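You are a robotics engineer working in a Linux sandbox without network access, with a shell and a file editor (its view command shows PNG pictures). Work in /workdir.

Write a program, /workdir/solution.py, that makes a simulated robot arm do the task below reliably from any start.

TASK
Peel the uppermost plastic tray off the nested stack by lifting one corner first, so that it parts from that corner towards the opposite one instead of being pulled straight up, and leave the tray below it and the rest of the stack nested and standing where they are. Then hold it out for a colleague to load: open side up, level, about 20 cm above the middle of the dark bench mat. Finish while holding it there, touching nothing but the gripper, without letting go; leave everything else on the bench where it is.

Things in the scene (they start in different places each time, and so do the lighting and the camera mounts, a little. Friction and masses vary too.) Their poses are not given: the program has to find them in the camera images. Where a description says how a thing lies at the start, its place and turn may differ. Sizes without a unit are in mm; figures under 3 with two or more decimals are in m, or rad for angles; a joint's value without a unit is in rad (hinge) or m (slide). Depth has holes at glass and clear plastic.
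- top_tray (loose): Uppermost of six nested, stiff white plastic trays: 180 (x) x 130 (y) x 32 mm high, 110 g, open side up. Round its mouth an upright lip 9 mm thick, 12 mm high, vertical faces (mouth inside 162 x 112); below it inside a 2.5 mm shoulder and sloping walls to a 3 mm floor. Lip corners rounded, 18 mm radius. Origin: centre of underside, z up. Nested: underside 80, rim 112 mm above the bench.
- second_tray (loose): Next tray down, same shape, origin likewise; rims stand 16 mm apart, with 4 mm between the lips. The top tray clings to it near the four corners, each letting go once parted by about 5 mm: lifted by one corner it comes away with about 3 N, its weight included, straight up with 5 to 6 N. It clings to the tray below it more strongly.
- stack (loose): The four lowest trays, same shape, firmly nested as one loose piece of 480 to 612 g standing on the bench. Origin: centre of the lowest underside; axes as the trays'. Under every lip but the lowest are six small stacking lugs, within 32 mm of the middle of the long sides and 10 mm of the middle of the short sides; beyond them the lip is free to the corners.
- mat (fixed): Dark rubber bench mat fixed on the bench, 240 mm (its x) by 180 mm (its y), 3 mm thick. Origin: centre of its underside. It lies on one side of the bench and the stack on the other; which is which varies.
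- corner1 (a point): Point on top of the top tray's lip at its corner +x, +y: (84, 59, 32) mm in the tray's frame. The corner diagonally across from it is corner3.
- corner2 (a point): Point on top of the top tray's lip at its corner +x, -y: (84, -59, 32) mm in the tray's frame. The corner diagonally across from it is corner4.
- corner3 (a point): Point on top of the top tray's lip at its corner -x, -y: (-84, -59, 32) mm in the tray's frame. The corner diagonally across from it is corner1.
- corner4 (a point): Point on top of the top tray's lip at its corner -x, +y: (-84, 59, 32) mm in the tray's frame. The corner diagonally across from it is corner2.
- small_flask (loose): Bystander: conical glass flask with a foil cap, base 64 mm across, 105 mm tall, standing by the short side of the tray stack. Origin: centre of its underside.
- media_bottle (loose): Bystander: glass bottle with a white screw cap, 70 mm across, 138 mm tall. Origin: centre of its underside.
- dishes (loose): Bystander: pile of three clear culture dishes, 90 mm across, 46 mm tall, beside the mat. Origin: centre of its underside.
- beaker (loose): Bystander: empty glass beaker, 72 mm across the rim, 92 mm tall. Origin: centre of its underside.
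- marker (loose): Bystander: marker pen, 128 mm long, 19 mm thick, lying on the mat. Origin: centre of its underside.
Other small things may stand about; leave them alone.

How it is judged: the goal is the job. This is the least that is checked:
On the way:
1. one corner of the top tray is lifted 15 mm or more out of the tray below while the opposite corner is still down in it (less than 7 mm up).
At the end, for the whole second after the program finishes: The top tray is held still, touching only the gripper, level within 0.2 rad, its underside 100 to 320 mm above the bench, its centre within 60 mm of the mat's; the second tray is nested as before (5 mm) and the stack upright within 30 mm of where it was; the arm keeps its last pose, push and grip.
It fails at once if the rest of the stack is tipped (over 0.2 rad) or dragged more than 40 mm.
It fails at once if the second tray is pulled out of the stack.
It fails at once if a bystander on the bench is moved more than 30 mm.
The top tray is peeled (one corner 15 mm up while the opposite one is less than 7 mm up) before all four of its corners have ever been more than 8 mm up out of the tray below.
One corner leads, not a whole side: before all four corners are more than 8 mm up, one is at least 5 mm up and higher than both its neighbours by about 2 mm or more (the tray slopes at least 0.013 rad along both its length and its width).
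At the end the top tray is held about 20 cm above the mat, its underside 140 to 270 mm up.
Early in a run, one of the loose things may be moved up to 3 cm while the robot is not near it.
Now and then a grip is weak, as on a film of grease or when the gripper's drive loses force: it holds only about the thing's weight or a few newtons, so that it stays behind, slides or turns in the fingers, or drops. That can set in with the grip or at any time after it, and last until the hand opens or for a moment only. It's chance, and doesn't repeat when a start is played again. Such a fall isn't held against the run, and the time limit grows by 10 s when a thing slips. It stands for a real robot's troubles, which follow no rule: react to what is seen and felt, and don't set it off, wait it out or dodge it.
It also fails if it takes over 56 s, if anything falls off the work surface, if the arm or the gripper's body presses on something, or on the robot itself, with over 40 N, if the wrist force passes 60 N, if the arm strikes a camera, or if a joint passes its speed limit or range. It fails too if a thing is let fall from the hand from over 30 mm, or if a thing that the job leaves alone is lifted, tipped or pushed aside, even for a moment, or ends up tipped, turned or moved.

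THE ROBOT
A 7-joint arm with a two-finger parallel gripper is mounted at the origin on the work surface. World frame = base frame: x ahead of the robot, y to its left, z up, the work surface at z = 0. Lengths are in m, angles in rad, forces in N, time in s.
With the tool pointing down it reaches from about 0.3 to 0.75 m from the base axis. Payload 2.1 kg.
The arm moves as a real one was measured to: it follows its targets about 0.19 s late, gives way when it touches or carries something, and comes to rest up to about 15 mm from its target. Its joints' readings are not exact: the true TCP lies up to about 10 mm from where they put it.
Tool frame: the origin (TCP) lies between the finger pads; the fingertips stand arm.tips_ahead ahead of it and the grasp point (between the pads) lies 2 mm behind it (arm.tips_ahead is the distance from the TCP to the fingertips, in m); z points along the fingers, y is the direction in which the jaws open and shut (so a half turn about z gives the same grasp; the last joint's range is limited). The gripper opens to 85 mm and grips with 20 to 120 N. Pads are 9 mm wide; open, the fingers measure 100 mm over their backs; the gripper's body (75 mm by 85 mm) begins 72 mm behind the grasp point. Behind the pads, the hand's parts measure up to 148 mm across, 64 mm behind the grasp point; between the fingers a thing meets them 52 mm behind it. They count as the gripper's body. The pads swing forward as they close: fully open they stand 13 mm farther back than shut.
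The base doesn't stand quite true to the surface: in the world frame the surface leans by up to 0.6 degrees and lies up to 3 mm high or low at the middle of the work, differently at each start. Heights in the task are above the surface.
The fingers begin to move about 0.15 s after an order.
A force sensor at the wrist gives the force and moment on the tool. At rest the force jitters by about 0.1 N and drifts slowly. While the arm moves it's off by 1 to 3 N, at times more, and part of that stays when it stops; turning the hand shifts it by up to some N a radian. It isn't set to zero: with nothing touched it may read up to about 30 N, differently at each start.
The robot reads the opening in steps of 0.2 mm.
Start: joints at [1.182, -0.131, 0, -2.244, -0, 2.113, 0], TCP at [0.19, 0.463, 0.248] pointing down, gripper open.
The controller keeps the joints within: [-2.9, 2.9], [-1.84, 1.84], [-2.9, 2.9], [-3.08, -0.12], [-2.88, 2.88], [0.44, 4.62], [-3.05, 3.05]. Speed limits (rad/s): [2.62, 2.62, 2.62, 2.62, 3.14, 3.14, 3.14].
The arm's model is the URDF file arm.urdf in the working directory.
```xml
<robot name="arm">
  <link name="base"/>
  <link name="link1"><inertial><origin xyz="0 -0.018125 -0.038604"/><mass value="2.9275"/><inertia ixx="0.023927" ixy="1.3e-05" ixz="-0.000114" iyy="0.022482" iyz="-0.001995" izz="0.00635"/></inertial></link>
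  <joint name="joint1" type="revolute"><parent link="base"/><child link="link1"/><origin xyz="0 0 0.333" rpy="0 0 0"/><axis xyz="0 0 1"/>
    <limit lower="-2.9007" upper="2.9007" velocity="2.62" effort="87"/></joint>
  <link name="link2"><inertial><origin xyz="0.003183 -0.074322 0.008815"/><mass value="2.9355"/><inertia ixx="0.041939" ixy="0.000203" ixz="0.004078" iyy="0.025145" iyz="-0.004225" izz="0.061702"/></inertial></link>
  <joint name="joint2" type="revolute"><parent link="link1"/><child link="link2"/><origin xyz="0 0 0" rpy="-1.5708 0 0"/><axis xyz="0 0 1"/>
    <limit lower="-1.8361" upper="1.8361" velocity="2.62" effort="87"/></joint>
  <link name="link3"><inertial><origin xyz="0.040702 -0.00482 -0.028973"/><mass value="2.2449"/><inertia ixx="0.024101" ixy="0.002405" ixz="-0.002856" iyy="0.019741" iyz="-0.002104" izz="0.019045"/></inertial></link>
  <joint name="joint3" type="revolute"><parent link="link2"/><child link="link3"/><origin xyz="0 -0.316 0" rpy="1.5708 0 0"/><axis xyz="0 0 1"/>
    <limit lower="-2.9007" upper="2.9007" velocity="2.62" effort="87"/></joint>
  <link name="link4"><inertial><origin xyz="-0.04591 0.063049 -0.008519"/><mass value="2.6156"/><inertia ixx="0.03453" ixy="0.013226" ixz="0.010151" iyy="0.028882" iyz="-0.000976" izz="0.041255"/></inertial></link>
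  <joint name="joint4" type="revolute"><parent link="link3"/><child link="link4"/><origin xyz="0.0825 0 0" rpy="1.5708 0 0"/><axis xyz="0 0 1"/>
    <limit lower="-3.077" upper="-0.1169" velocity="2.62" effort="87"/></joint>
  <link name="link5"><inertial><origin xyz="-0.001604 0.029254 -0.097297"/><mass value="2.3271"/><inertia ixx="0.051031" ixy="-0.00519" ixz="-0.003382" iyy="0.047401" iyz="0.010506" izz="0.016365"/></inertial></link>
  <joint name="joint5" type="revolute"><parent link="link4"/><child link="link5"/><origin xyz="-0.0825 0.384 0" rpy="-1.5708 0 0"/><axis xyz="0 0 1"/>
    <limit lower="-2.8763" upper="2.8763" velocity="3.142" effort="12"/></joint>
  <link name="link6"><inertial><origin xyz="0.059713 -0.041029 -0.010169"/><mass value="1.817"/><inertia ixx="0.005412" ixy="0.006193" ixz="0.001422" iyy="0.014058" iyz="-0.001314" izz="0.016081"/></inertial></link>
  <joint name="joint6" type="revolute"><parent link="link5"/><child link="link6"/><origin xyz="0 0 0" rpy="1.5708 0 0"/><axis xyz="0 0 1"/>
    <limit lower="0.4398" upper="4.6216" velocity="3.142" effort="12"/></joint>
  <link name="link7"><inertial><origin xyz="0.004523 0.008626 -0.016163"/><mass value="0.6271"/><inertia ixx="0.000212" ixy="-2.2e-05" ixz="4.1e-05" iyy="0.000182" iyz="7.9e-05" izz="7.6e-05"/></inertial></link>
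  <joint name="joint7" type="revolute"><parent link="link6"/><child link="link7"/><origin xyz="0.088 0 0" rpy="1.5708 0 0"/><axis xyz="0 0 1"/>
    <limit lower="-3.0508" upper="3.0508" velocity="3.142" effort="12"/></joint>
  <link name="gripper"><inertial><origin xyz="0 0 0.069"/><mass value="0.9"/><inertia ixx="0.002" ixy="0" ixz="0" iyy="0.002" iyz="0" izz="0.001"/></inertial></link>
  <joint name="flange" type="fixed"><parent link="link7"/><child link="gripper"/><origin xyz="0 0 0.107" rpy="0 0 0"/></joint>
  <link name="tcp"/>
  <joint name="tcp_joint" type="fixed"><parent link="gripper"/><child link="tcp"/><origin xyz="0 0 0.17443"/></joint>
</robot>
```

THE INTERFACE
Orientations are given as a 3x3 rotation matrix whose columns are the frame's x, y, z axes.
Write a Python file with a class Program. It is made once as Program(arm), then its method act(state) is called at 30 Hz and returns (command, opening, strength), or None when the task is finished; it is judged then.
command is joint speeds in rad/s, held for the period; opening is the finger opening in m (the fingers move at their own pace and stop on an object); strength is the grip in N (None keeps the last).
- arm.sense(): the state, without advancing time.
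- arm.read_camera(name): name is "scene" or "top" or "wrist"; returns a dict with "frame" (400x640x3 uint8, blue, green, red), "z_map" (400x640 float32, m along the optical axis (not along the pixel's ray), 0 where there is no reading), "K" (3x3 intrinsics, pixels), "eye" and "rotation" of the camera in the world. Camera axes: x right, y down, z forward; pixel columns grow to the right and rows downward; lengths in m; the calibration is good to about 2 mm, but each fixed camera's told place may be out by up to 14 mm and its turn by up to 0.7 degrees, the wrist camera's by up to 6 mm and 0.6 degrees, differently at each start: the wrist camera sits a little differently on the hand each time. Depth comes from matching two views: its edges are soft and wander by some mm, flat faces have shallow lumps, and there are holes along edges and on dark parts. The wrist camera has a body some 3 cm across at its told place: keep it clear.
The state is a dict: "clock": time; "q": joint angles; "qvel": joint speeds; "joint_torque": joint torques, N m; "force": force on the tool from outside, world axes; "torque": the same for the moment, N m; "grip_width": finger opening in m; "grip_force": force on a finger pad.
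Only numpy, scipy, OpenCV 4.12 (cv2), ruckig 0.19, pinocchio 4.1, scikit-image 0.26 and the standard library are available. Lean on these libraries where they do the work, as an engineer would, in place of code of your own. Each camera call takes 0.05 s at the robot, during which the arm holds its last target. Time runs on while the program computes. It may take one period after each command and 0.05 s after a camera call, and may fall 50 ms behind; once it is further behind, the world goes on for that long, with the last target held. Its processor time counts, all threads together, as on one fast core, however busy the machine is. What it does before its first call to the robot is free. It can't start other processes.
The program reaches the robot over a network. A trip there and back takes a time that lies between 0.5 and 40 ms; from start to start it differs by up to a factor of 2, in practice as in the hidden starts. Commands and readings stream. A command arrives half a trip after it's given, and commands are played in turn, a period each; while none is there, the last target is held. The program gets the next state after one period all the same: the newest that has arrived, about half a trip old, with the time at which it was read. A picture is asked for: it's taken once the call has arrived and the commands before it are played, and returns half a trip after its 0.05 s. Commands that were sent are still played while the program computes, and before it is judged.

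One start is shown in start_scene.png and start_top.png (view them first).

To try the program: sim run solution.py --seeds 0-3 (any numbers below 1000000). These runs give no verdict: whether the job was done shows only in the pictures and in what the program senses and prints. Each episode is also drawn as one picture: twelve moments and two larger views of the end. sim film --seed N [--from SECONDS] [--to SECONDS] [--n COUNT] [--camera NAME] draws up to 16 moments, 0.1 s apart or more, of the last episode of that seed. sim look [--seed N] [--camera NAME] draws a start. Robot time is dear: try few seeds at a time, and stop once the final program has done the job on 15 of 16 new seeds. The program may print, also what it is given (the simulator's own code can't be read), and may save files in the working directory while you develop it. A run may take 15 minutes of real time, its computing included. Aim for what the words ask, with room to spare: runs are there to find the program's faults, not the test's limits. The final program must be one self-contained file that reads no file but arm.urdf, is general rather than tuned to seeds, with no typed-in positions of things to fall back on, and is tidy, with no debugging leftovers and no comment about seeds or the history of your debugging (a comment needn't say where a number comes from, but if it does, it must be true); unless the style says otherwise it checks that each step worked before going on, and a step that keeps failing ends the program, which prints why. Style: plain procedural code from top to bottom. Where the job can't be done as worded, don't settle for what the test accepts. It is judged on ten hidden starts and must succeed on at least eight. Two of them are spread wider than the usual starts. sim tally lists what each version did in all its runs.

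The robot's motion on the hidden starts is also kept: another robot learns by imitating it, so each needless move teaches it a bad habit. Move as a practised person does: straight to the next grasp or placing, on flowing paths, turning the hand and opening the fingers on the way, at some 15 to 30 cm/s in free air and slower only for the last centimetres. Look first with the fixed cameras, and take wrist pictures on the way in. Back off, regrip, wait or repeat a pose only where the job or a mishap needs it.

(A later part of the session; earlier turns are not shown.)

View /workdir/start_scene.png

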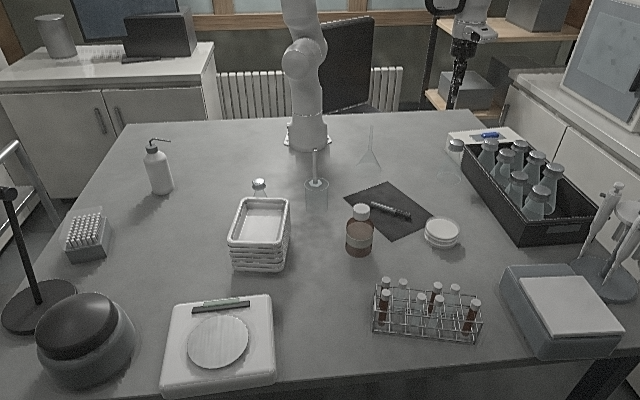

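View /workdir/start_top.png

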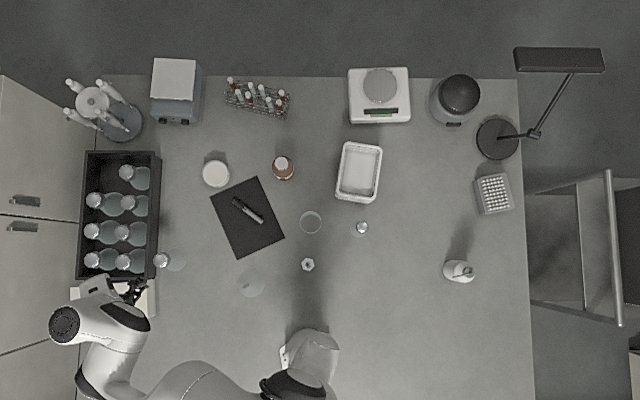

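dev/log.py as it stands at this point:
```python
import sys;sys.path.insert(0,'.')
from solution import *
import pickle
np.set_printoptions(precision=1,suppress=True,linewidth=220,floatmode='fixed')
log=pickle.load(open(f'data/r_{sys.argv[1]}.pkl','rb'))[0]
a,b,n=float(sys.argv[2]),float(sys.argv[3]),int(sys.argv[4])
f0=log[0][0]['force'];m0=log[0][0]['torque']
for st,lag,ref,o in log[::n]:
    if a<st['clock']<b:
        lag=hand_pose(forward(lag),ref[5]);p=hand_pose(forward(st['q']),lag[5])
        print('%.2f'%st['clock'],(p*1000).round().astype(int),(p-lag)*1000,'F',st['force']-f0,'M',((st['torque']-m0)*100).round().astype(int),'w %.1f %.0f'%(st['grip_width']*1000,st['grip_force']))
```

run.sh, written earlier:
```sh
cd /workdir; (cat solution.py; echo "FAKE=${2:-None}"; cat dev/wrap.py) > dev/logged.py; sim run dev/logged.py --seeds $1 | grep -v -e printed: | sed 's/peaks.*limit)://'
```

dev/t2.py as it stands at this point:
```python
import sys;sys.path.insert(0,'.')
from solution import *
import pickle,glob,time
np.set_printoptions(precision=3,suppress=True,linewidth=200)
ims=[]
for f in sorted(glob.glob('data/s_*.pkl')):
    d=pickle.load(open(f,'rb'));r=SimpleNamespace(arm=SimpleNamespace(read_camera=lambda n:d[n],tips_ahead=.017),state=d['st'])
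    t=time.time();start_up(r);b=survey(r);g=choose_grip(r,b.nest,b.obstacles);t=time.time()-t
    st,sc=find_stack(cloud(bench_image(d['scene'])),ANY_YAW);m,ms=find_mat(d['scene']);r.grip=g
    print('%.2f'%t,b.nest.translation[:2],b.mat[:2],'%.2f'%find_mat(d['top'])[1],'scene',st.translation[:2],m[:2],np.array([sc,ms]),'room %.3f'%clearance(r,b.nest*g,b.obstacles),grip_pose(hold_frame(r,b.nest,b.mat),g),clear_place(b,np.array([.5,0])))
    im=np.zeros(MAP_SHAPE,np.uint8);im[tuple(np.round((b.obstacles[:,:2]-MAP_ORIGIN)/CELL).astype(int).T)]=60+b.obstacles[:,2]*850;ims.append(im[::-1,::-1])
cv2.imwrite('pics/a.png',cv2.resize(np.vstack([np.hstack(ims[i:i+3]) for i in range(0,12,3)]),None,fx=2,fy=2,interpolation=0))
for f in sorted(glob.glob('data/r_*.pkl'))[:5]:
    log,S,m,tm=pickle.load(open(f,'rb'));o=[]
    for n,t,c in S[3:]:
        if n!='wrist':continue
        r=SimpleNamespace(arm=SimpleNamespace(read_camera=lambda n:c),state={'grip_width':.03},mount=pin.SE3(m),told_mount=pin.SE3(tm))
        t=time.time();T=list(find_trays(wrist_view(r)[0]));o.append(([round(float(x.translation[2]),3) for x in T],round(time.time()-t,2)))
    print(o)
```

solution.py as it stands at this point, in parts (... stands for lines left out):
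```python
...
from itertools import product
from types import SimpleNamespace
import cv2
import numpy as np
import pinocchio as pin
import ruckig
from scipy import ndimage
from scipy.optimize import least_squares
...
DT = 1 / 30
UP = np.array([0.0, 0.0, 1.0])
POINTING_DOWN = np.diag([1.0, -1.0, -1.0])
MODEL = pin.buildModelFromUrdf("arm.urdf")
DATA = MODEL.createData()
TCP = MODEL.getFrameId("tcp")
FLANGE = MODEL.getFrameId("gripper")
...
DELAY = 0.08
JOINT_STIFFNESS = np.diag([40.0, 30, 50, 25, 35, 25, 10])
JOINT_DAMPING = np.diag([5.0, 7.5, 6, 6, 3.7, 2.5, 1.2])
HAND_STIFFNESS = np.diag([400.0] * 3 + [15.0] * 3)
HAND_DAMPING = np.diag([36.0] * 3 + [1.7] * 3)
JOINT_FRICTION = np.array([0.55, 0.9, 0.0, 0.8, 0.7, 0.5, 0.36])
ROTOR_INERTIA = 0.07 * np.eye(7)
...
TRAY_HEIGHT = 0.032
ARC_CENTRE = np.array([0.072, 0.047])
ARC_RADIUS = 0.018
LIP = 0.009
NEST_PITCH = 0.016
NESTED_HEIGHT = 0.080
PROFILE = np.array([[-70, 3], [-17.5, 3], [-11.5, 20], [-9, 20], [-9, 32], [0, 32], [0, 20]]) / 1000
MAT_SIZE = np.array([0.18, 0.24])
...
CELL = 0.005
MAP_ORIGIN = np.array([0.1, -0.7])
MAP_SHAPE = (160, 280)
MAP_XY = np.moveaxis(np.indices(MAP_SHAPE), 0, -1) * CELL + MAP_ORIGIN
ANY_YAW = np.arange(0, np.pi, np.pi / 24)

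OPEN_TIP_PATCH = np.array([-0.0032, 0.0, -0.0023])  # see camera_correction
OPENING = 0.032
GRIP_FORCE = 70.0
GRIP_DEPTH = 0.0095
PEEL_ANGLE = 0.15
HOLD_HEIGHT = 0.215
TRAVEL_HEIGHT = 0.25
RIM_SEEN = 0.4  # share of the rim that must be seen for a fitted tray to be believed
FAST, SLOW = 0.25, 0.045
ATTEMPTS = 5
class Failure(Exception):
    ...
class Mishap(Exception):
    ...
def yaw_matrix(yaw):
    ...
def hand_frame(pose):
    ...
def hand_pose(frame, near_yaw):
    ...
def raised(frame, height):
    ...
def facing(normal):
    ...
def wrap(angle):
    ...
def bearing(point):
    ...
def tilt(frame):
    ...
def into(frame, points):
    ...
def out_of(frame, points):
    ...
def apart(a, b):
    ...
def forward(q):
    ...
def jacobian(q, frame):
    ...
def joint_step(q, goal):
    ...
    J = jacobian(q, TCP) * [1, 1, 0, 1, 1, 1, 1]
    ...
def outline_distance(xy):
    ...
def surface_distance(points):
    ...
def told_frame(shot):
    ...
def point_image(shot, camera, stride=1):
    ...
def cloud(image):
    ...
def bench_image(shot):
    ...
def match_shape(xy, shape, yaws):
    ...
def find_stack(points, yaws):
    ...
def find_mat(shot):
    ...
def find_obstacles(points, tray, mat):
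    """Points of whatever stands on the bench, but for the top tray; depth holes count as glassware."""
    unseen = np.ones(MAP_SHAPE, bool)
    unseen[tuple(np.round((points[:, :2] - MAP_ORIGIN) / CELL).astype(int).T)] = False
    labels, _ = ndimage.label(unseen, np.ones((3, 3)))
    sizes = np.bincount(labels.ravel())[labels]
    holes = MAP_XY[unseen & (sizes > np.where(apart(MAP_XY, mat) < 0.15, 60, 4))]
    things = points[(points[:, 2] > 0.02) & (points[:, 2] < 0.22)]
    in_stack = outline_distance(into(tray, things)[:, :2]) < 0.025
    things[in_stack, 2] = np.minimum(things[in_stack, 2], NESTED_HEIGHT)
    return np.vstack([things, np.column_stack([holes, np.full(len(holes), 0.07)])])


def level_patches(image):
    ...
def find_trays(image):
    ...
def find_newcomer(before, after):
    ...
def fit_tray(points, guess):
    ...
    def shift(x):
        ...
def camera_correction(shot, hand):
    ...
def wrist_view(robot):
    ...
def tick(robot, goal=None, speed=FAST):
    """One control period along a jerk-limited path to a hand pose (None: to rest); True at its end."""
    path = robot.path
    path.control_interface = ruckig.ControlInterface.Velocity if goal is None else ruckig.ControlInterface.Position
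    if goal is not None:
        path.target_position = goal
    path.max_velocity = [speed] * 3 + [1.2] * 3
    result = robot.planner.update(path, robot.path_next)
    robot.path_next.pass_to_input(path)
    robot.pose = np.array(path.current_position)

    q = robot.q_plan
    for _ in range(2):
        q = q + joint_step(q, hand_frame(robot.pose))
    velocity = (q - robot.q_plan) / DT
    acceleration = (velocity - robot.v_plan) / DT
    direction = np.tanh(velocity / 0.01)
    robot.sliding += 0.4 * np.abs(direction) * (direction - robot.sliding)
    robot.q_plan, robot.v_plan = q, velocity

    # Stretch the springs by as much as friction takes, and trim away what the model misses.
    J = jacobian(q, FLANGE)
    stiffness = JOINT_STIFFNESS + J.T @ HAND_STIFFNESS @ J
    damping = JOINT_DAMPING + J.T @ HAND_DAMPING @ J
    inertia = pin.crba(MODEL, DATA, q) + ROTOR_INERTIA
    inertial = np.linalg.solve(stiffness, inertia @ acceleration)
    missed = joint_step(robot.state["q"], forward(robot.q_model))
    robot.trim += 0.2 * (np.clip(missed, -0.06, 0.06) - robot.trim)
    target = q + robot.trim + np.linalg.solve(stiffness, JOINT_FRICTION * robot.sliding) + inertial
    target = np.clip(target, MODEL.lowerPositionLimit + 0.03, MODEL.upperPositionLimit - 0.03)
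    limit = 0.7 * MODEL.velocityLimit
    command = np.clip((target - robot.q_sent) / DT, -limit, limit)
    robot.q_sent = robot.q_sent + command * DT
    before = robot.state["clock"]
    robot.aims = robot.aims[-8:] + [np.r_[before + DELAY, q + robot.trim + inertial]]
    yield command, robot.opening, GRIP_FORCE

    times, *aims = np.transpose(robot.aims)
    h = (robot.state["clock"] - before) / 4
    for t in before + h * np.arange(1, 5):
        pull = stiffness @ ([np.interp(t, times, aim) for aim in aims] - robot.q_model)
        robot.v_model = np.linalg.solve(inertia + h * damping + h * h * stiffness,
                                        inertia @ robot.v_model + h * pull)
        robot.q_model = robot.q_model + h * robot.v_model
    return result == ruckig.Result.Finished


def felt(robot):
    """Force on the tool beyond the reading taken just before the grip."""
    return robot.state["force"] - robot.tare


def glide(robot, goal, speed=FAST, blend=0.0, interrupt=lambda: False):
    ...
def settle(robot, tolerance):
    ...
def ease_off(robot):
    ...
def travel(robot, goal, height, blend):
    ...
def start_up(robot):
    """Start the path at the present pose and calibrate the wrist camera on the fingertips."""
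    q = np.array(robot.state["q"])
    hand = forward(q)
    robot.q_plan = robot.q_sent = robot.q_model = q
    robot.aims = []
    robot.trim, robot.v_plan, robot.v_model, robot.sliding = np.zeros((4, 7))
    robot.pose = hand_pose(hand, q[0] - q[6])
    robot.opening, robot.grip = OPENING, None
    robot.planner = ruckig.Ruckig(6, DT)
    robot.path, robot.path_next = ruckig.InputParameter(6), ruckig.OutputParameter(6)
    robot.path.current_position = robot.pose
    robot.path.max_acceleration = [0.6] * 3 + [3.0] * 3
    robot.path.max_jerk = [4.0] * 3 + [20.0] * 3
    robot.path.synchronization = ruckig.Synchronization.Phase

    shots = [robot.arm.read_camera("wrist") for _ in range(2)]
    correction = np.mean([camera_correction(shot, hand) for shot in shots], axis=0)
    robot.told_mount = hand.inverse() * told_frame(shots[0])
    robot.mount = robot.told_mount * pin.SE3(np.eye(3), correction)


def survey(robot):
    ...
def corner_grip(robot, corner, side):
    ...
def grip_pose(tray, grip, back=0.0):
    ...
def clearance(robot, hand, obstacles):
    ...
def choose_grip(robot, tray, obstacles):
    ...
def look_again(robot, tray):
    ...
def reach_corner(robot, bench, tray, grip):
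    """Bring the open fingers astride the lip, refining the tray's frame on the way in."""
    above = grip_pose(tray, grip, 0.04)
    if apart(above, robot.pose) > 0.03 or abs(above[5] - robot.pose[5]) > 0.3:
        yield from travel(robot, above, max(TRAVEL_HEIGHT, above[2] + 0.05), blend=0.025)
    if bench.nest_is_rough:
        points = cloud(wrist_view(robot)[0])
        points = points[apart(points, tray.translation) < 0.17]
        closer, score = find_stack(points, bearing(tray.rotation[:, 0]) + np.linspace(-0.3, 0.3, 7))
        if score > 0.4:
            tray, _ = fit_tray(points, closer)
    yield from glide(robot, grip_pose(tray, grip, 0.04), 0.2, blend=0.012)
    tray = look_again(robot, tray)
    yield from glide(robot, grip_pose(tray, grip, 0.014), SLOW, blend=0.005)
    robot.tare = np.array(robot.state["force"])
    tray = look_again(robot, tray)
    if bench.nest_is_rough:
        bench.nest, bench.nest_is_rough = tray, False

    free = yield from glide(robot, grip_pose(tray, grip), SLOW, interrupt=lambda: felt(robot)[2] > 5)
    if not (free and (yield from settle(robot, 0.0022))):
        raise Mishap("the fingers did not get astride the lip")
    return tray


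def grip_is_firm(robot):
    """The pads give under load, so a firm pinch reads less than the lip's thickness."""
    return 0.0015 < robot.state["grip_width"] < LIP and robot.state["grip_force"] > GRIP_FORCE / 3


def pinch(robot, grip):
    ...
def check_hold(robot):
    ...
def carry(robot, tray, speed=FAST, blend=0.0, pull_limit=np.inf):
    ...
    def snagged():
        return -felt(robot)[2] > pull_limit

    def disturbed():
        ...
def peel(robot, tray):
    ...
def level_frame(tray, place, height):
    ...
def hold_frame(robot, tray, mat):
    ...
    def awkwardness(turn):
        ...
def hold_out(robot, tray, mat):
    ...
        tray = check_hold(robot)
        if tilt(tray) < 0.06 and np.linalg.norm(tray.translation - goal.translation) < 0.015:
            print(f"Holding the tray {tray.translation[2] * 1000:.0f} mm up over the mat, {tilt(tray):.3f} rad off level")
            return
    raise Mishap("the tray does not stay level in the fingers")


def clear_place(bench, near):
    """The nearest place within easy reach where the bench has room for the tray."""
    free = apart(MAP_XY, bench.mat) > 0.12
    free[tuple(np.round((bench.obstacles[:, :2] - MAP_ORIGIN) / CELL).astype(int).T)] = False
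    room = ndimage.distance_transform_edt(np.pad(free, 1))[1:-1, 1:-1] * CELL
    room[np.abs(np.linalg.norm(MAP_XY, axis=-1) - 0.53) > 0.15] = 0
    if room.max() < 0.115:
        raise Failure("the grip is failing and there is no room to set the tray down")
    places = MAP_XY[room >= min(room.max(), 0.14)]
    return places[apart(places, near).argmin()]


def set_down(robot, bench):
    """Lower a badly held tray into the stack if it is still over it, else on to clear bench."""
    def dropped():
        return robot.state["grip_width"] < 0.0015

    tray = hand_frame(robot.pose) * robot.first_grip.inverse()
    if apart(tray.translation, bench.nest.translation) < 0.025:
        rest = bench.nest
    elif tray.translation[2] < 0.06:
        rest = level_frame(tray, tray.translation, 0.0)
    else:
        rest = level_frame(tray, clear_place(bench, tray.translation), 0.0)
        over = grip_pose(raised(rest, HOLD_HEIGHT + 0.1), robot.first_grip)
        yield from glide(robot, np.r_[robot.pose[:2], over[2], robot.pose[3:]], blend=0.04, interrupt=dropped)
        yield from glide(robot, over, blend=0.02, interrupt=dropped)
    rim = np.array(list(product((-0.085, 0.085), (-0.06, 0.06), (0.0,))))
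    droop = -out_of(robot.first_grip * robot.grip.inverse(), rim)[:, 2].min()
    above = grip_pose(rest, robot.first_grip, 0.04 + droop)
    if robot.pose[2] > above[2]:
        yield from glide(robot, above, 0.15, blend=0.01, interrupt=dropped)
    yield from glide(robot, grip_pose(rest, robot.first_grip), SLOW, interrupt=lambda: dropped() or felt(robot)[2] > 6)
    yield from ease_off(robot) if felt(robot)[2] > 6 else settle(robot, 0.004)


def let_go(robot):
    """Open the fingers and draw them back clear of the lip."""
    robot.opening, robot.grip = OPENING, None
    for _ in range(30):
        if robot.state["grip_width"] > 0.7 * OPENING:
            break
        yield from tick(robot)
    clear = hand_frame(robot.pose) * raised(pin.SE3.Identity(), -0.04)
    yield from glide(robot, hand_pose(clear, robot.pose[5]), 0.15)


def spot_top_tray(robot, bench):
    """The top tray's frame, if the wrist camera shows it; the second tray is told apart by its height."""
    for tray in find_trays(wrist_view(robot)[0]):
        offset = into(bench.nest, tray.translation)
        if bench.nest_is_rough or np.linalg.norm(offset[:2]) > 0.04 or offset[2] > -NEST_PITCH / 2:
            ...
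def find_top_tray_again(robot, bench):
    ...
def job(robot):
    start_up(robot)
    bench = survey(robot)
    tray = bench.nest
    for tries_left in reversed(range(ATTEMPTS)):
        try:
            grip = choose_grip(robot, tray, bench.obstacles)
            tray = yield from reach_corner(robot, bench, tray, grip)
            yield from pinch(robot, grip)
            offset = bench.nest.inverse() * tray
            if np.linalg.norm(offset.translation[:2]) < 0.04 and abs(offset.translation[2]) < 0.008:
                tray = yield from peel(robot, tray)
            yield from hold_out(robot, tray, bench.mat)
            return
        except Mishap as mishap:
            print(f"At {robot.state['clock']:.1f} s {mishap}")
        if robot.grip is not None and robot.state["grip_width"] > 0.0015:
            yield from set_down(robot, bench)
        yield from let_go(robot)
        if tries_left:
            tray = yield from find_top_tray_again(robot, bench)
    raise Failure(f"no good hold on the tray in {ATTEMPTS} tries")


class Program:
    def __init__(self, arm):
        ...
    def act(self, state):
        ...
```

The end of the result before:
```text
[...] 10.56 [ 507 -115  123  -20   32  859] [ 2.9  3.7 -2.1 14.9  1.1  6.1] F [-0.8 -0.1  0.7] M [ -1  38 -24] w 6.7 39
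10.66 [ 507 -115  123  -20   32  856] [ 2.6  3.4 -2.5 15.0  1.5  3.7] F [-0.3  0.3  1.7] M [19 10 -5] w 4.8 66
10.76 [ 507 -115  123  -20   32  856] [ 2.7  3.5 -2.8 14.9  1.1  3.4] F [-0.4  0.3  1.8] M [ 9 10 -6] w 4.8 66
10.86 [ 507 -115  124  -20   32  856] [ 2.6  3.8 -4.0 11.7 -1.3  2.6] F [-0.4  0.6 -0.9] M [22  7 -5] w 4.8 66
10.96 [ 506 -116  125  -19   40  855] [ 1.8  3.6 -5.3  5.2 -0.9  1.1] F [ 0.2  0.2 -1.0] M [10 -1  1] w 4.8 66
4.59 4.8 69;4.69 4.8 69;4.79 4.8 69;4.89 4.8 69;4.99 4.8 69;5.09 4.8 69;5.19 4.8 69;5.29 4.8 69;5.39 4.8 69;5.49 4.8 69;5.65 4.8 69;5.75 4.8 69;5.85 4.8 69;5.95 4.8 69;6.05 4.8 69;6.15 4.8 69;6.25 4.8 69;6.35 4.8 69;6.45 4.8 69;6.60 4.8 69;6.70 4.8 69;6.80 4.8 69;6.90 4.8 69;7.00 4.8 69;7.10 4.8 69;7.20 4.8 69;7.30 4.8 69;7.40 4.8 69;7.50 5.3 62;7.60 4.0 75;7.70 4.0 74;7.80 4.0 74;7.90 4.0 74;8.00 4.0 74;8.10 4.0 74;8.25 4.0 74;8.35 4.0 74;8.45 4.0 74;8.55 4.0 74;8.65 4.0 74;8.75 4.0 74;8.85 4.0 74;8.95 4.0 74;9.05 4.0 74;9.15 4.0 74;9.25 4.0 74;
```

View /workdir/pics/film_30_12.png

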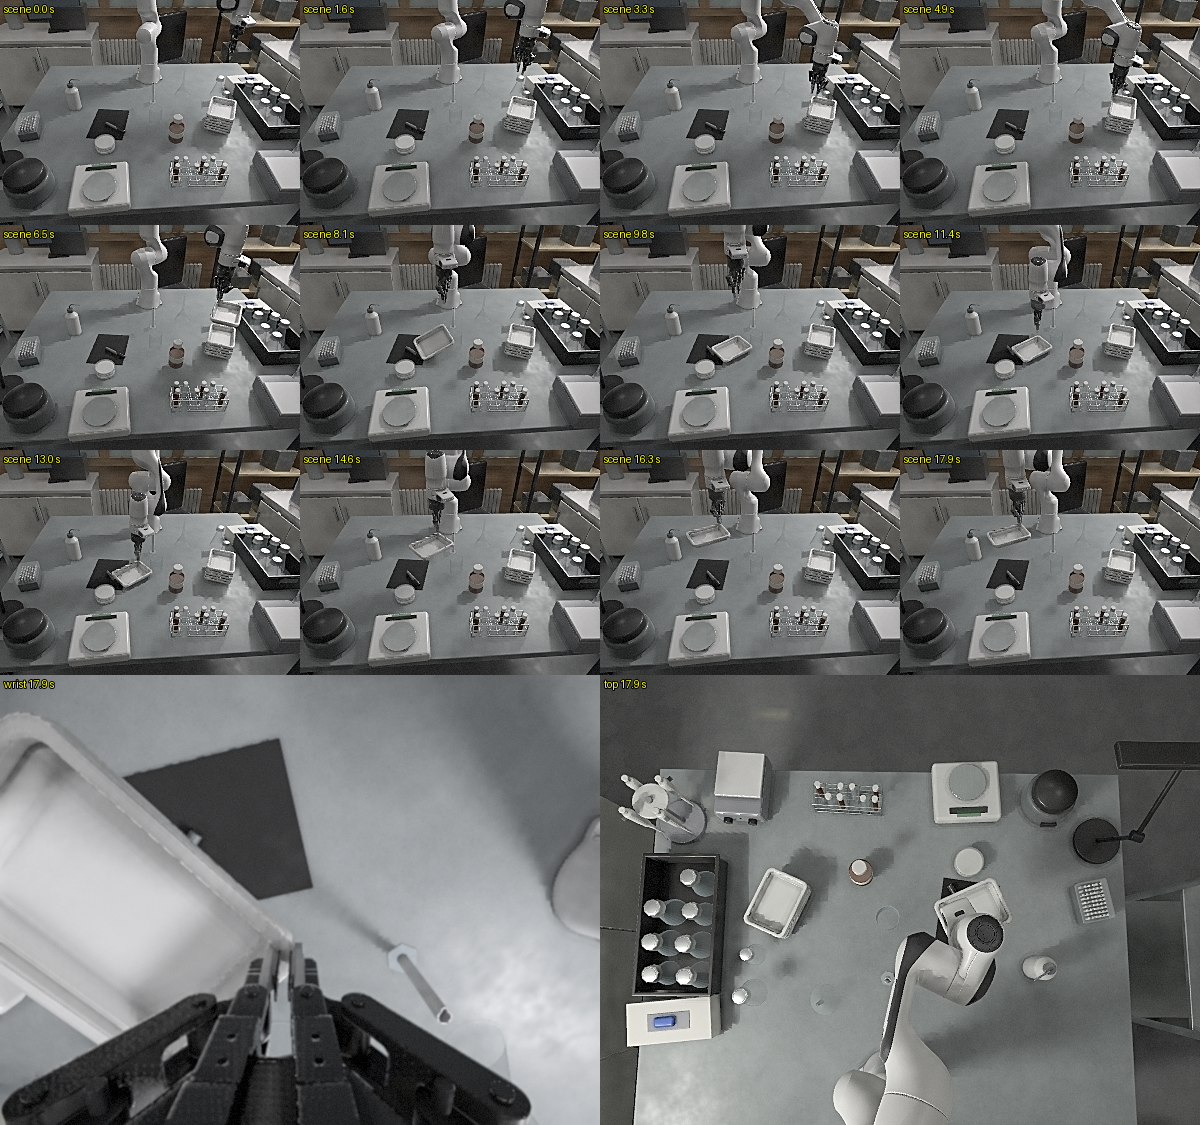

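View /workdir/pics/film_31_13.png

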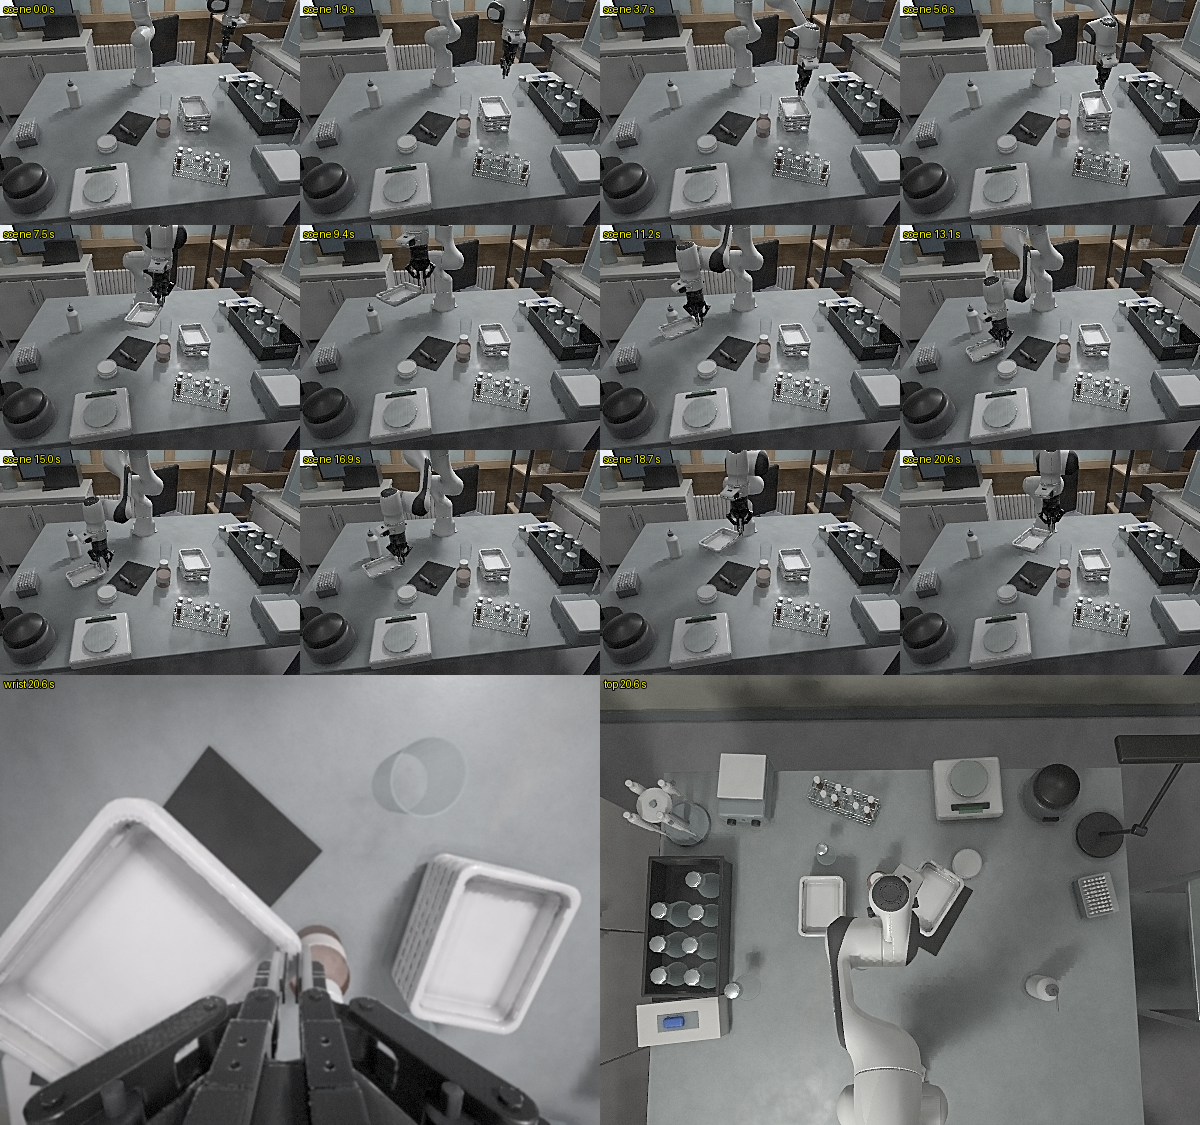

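```bash
cd /workdir; python3 - <<'E'
s=open('solution.py').read()
def rep(a,b):
    global s
    assert a in s,a
    s=s.replace(a,b)
def cut(a,b,new):
    global s
    i=s.index(a);j=s.index(b);s=s[:i]+new+s[j:]
rep('''    missed = joint_step(robot.state["q"], forward(robot.q_model))
    robot.trim += 0.2 * (np.clip(missed, -0.06, 0.06) - robot.trim)
''','''    if felt(robot)[2] < 3.5:  # trimming against a contact would only press harder
        missed = joint_step(robot.state["q"], forward(robot.q_model))
        robot.trim += 0.2 * (np.clip(missed, -0.06, 0.06) - robot.trim)
''')
rep("    robot.opening, robot.grip = OPENING, None\n    robot.planner","    robot.opening, robot.grip = OPENING, None\n    tare(robot)\n    robot.planner")
rep('''    robot.tare = np.array(robot.state["force"])
''','''    tare(robot)
''')
cut("def felt","def glide","")
rep("def tick(",'''def tare(robot):
    robot.free_force = np.array(robot.state["force"])


def felt(robot):
    """Upward force on the tool since the last tare."""
    return (robot.state["force"] - robot.free_force)[2]


def tick(''')
s=s.replace("felt(robot)[2]","felt(robot)")
rep("    if bench.nest_is_rough:\n        points","    tare(robot)\n    if bench.nest_is_rough:\n        points")
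cut("def set_down","def let_go",'''def set_down(robot, bench):
    """Lower a badly held tray into the stack if it is still over it, else on to clear bench."""
    def dropped():
        return not EMPTY_WIDTH < robot.state["grip_width"] < 3 * LIP

    def landed():
        return dropped() or felt(robot) > 4.5

    hand = forward(robot.state["q"])
    tray, unslipped = hand * robot.grip.inverse(), hand * robot.first_grip.inverse()
    if apart(unslipped.translation, bench.nest.translation) < 0.025:
        rest = bench.nest
    elif unslipped.translation[2] < 0.06:
        rest = level_frame(unslipped, unslipped.translation, 0.0)
    else:
        rest = level_frame(unslipped, clear_place(bench, unslipped.translation), 0.0)
    if tray.translation[2] - rest.translation[2] < 0.008:
        return

    underside = np.array(list(product((-0.085, 0.085), (-0.06, 0.06), (0.0,))))
    droop = max(-out_of(unslipped.inverse() * tray, underside)[:, 2].min(), 0)
    if apart(rest.translation, unslipped.translation) > 0.025:
        over = grip_pose(rest, robot.first_grip, HOLD_HEIGHT + droop)
        yield from glide(robot, np.r_[robot.pose[:2], over[2], robot.pose[3:]], blend=0.025, interrupt=dropped)
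        yield from glide(robot, over, blend=0.015, interrupt=dropped)
    above = grip_pose(rest, robot.first_grip, 0.03 + droop)
    if robot.pose[2] > above[2]:
        yield from glide(robot, above, 0.15, blend=0.01, interrupt=dropped)
        tare(robot)
    yield from glide(robot, grip_pose(rest, robot.first_grip), SLOW, interrupt=landed)
    if landed():
        yield from ease_off(robot)


''')
rep('robot.state["grip_width"] > 0.0015','robot.state["grip_width"] > EMPTY_WIDTH')
rep('return 0.0015 <','return EMPTY_WIDTH <')
rep("GRIP_FORCE = 70.0","EMPTY_WIDTH = 0.0015\nGRIP_FORCE = 70.0")
rep('''def clear_place''','''def stack_floor(shot, nest):
    """Height of the floor of the uppermost tray in the stack, NaN if this camera cannot see it."""
    points = cloud(bench_image(shot))
    floor = points[(apart(points, nest.translation) < 0.03) & (points[:, 2] < 0.15), 2]
    return np.median(floor) if len(floor) > 30 else np.nan


def check_stack(robot, bench):
    """Confirm with a fixed camera that the stack stands in its place, one tray lower."""
    expected = NESTED_HEIGHT - NEST_PITCH + PROFILE[0, 1]
    for name in bench.shots:
        if abs(stack_floor(robot.arm.read_camera(name), bench.nest) - expected) < NEST_PITCH / 2:
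            return
    raise Failure("the tray is held out, but the rest of the stack is not seen standing as it should")


def clear_place''')
rep("bench.mat)\n            return","bench.mat)\n            check_stack(robot, bench)\n            return")
open('solution.py','w').write(s)
E
cat > dev/t3.py <<'E'
import sys;sys.path.insert(0,'.')
from solution import *
import pickle,glob,time
np.set_printoptions(precision=3,suppress=True,linewidth=200)
for f in sorted(glob.glob('data/r_*.pkl')):
    log,S,m,tm=pickle.load(open(f,'rb'))
    T=[c for n,t,c in S if n=='top'];C=[c for n,t,c in S if n=='scene']
    nest,sc=find_stack(cloud(bench_image(T[0])),ANY_YAW)
    print(f,round(sc,2),np.array([stack_floor(c,nest) for c in (T[0],T[-1],C[0],C[-1])]),len(find_newcomer(T[0],T[-1])),len(find_newcomer(C[0],C[-1])),len(T))
E
python3 dev/t3.py
```

```text
data/r_101842.pkl 0.95 [0.083 0.067 0.066 0.066] 9 0 2
data/r_103669.pkl 0.95 [0.08  0.065 0.067 0.067] 21 0 2
data/r_105978.pkl 0.94 [0.082 0.068 0.082 0.068] 9 16 2
data/r_106662.pkl 0.95 [0.083 0.066 0.067 0.067] 41 0 2
data/r_111589.pkl 0.95 [0.083 0.065 0.066 0.066] 22 0 2
data/r_114375.pkl 0.94 [0.083 0.066 0.067 0.067] 34 0 2
data/r_115413.pkl 0.93 [0.084 0.069 0.083 0.065] 9 0 2
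data/r_124648.pkl 0.92 [0.081 0.067 0.065 0.065] 36 0 2
data/r_127547.pkl 0.94 [0.082 0.066 0.068 0.068] 12 0 2
data/r_129943.pkl 0.94 [0.082 0.066 0.083 0.067] 24 0 2
data/r_88328.pkl 0.93 [0.084 0.069 0.069 0.069] 12 0 2
data/r_90308.pkl 0.95 [0.082 0.066 0.083 0.067] 180 318 2
data/r_95355.pkl 0.93 [0.083 0.066 0.084 0.068] 18 9 2
data/r_97332.pkl 0.93 [0.082 0.066 0.068 0.068] 15 0 2
```

```bash
cd /workdir; sed -i 's/np.minimum(things\[in_stack, 2\], NESTED_HEIGHT)/np.minimum(things[in_stack, 2], NESTED_HEIGHT - 0.005)/' solution.py
sh dev/run.sh 11-11 "(0.5,0.5,0.012)";  sh dev/run.sh 14-14 "(1.7,0.3,0.013)"; sh dev/run.sh 15-15 "(2.3,0.3,0.013)"; sh dev/run.sh 16-16 "(4.0,0.3,0.013)"; sh dev/run.sh 17-17 "(1.3,30,0.0085)"
```

```text
seed 11: ran (16.26 s, 0.12 s of it while the program computed)
   {'wrist_N': 3.26, 'joint_speed': 0.32}
    At 6.6 s the tray slipped
    Peel: gripped corner +23 mm, opposite corner -2 mm
    Holding the tray 214 mm up over the mat, 0.002 rad off level
    seen [1.0, 0.83, 0.83, 0.79, 0.83, 0.83, 0.88, 0.83, 0.79, 0.79, 0.79, 0.79] w 0.0038380000000000003
    inhand [ 0.4 -0.  -4.5] [-0.078 -0.125  0.003]
    log 90308
seed 11 drawn, picture: /workdir/pics/film_32_11.png
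1 run
seed 14: ran (16.02 s, 0.17 s of it while the program computed)
   {'wrist_N': 3.34, 'joint_speed': 0.23}
    Peel: gripped corner +24 mm, opposite corner -1 mm
    At 6.8 s the tray slipped
    Holding the tray 215 mm up over the mat, 0.003 rad off level
    seen [1.0, 1.0, 0.83, 0.79, 0.79, 0.0, 1.0, 0.96, 0.92, 0.88, 0.75, 0.75] w 0.004646
    inhand [-1.1 -0.2  0.5] [-0.005 -0.005 -0.005]
    log 112350
seed 14 drawn, picture: /workdir/pics/film_33_14.png
1 run
seed 15: ran (14.68 s, 0.23 s of it while the program computed)
   {'wrist_N': 3.64, 'joint_speed': 0.28}
    Peel: gripped corner +25 mm, opposite corner +2 mm
    At 8.7 s the tray slipped
    seen [0.88, 0.71, 0.71, 0.58, 0.58, 0.0, 0.88, 1.0, 1.0, 1.0, 1.0] w 0.031916
    Stopped: the top tray is not to be seen lying open side up within reach
    log 140032
seed 15 drawn, picture: /workdir/pics/film_34_15.png
1 run
seed 16: ran (19.36 s, 0.19 s of it while the program computed)
   {'wrist_N': 3.2, 'joint_speed': 0.48}
    Peel: gripped corner +22 mm, opposite corner -2 mm
    At 9.0 s the tray slipped
    Holding the tray 215 mm up over the mat, 0.003 rad off level
    seen [1.0, 0.92, 0.83, 0.75, 0.71, 0.0, 1.0, 0.04, 1.0, 0.92, 0.83, 0.75, 0.75] w 0.004646
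    inhand [-0.   0.7  0.2] [-0.004 -0.001  0.035]
    log 105206
seed 16 drawn, picture: /workdir/pics/film_35_16.png
1 run
seed 17: ran (20.35 s, 0.12 s of it while the program computed)
   {'wrist_N': 3.01, 'joint_speed': 0.29}
    Peel: gripped corner +24 mm, opposite corner -2 mm
    At 8.2 s the tray slipped
    Peel: gripped corner +23 mm, opposite corner -1 mm
    Holding the tray 214 mm up over the mat, 0.003 rad off level
    seen [0.96, 0.83, 0.88, 0.71, 0.75, 0.88, 0.83, 0.83, 0.71, 0.71, 0.71] w 0.004646
    inhand [-0.3 -0.1  0.4] [-0.007 -0.003  0.005]
    log 123332
seed 17 drawn, picture: /workdir/pics/film_36_17.png
1 run
```

View /workdir/pics/film_34_15.png

```bash
cd /workdir; python3 dev/log.py 90308 10.5 16 1 | awk '{print $1,$(NF-1),$NF}' | uniq -f1 | tr '\n' ';'; echo; python3 dev/log.py 115413 0 12 4 | cut -c1-42
```

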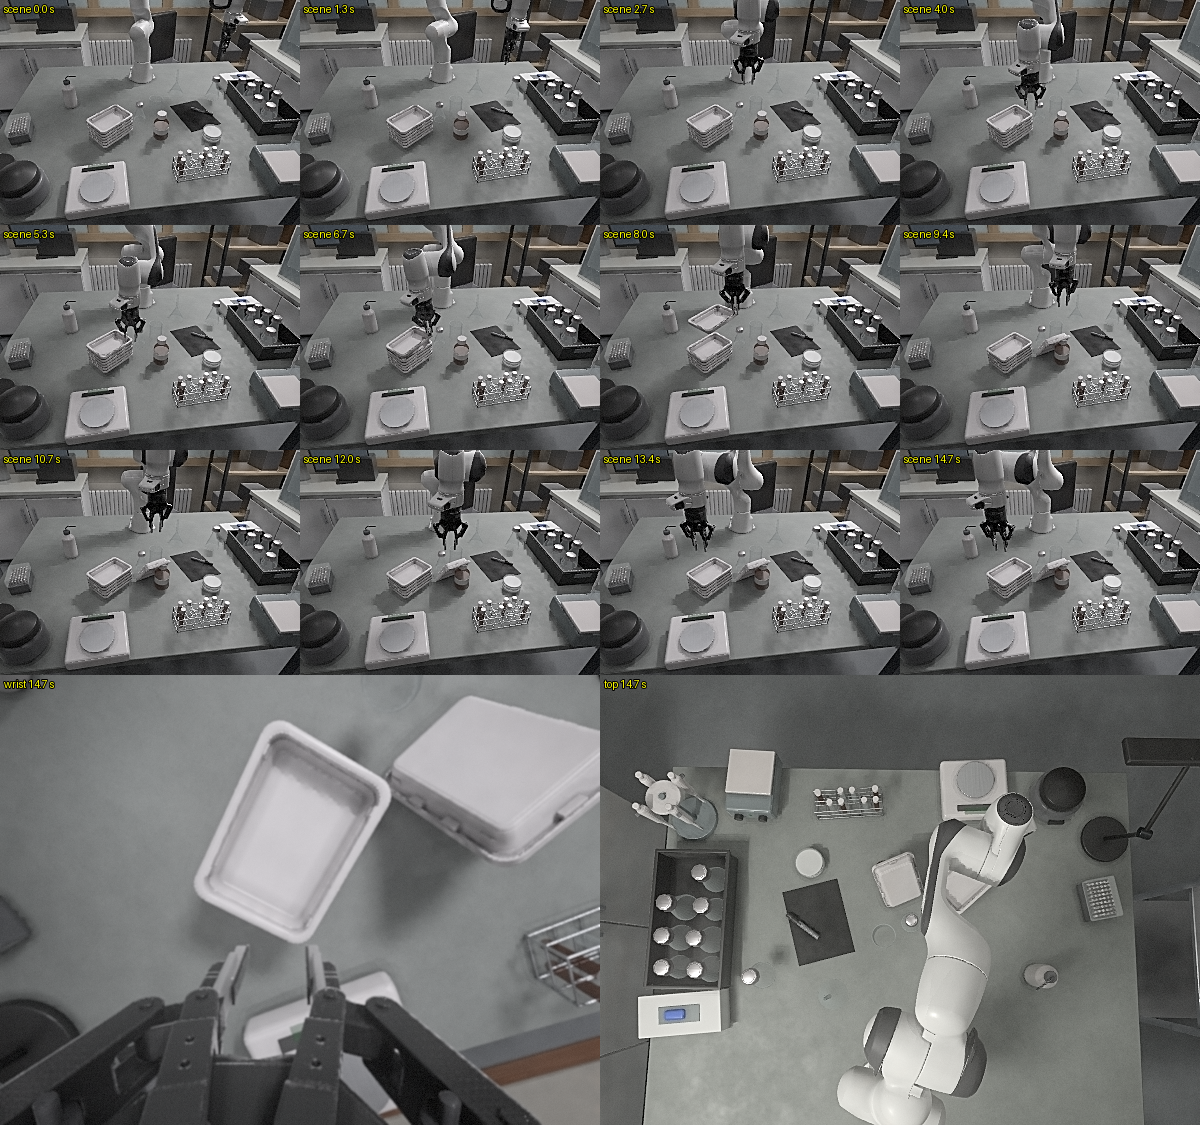

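```text
10.53 4.6 70;11.42 4.6 67;11.45 7.9 15;11.48 3.8 74;11.52 3.8 72;
0.47 [ 190  463  248    0    0 1182] [-0.2
0.60 [ 191  462  248   -1    1 1179] [-0.6
0.73 [ 195  455  247   -4    2 1170] [-0.7
0.87 [ 203  439  246   -7    4 1154] [-0.7
1.00 [ 216  414  247   -8    5 1130] [ 0.0
1.13 [ 228  382  247  -10    8 1099] [ 0.8
1.27 [ 240  347  246  -14   12 1067] [ 1.0
1.40 [ 251  311  246  -15   16 1035] [0.7 
1.53 [ 261  276  246  -13   18 1004] [ 0.2
1.67 [271 242 245 -10  18 973] [-0.4  9.3 
1.80 [282 209 245  -7  18 942] [-0.7  9.6 
1.93 [294 175 246  -4  16 910] [-0.7 10.1 
2.07 [305 141 247   0  13 879] [-0.6 10.6 
2.20 [316 107 248   3   8 848] [ 0.5 11.2 
2.33 [326  73 248   3   8 817] [ 0.1 11.2 
2.47 [335  39 248   5   3 786] [-0.7 11.3 
2.60 [346   6 250   5  -6 755] [-0.5 11.6 
2.73 [357 -27 252   4 -13 725] [ 0.0 11.9 
2.87 [368 -60 253   1 -17 694] [ 0.7 12.1 
3.00 [378 -94 253  -1 -18 664] [ 1.4 12.1 
3.13 [ 389 -127  253   -3  -18  633] [ 2.0
3.27 [ 400 -160  253   -5  -16  603] [ 2.5
3.40 [ 410 -191  253   -5  -13  573] [ 2.8
3.58 [ 422 -225  252   -5  -10  542] [ 3.7
3.72 [ 426 -239  248   -7   -4  531] [ 2.8
3.85 [ 430 -248  237  -10   -4  522] [ 1.3
3.98 [ 434 -254  220  -11   -5  516] [ 1.9
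4.12 [ 438 -256  201  -14   -9  509] [ 3.0
4.31 [ 438 -256  179  -15  -12  498] [ 3.1
4.44 [ 438 -256  171  -16  -13  494] [ 2.8
4.58 [ 437 -255  166  -15  -13  492] [ 2.4
4.71 [ 437 -255  161  -15  -12  491] [ 2.4
4.84 [ 437 -255  157  -15  -12  489] [ 2.3
4.97 [ 438 -256  152  -16  -14  487] [ 2.3
5.16 [ 438 -256  145  -17  -15  485] [ 2.3
5.29 [ 438 -256  140  -16  -15  484] [ 2.3
5.42 [ 438 -256  135  -17  -16  485] [ 2.3
5.56 [ 438 -255  129  -17  -16  485] [ 2.2
5.69 [ 438 -255  126  -17  -17  485] [ 2.1
5.83 [ 438 -255  124  -17  -16  485] [ 2.1
5.96 [ 438 -255  123  -17  -15  485] [ 1.9
6.09 [ 438 -255  123  -17  -16  485] [ 1.8
6.22 [ 438 -255  123  -17  -16  485] [ 1.6
6.36 [ 438 -256  123  -17  -16  485] [ 1.6
6.49 [ 437 -256  124  -12   -9  485] [ 0.9
6.62 [ 436 -256  127    6   -1  485] [ 1.0
6.76 [ 436 -257  133   34    7  486] [ 0.4
6.89 [ 436 -259  140   61   12  486] [ 0.3
7.03 [ 436 -259  146   87   18  485] [-0.2
7.22 [ 437 -259  152  115   25  486] [ 0.2
7.35 [ 437 -258  155  122   28  486] [-0.2
7.48 [ 439 -259  160  125   30  487] [ 0.2
7.62 [ 440 -260  166  126   30  487] [ 1.3
7.75 [ 441 -260  174  126   28  485] [ 2.1
7.88 [ 441 -258  188  119   19  479] [  2.
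8.02 [ 440 -259  207   94   14  477] [  1.
8.20 [ 440 -258  232   54   11  477] [  2.
8.33 [ 439 -256  244   33   13  489] [ 3.5
8.47 [ 437 -247  253   20   10  517] [  5.
8.60 [ 435 -227  257   16    7  570] [  6.
8.73 [ 431 -198  256   17   10  638] [  6.
8.87 [ 424 -166  254   18   18  707] [  6.
9.00 [ 418 -130  252   18   22  777] [  6.
9.13 [412 -96 251  16  23 850] [  5.4  -3.
9.27 [405 -62 251  13  21 920] [  4.6  -2.
9.40 [399 -29 252  10  17 985] [  4.0  -2.
9.53 [ 393    4  252    6   13 1050] [  3.
9.67 [ 386   37  253    3    9 1115] [  3.
9.80 [ 380   71  253    0    7 1180] [  3.
9.93 [ 373  104  253   -1    5 1246] [  2.
10.07 [ 367  137  254   -1   -2 1312] [  1
10.20 [ 360  169  255    1   -8 1378] [  0
10.33 [ 354  196  257    2  -12 1445] [  0
10.47 [ 349  217  257    0  -12 1502] [ -0
10.60 [ 344  226  256   -3  -10 1542] [ -3
10.73 [ 342  229  255   -5   -9 1555] [ -5
10.87 [ 342  229  255   -5   -9 1558] [ -6
11.00 [ 343  228  255   -5   -8 1558] [-8.
11.13 [ 344  228  254   -5   -7 1558] [-9.
```

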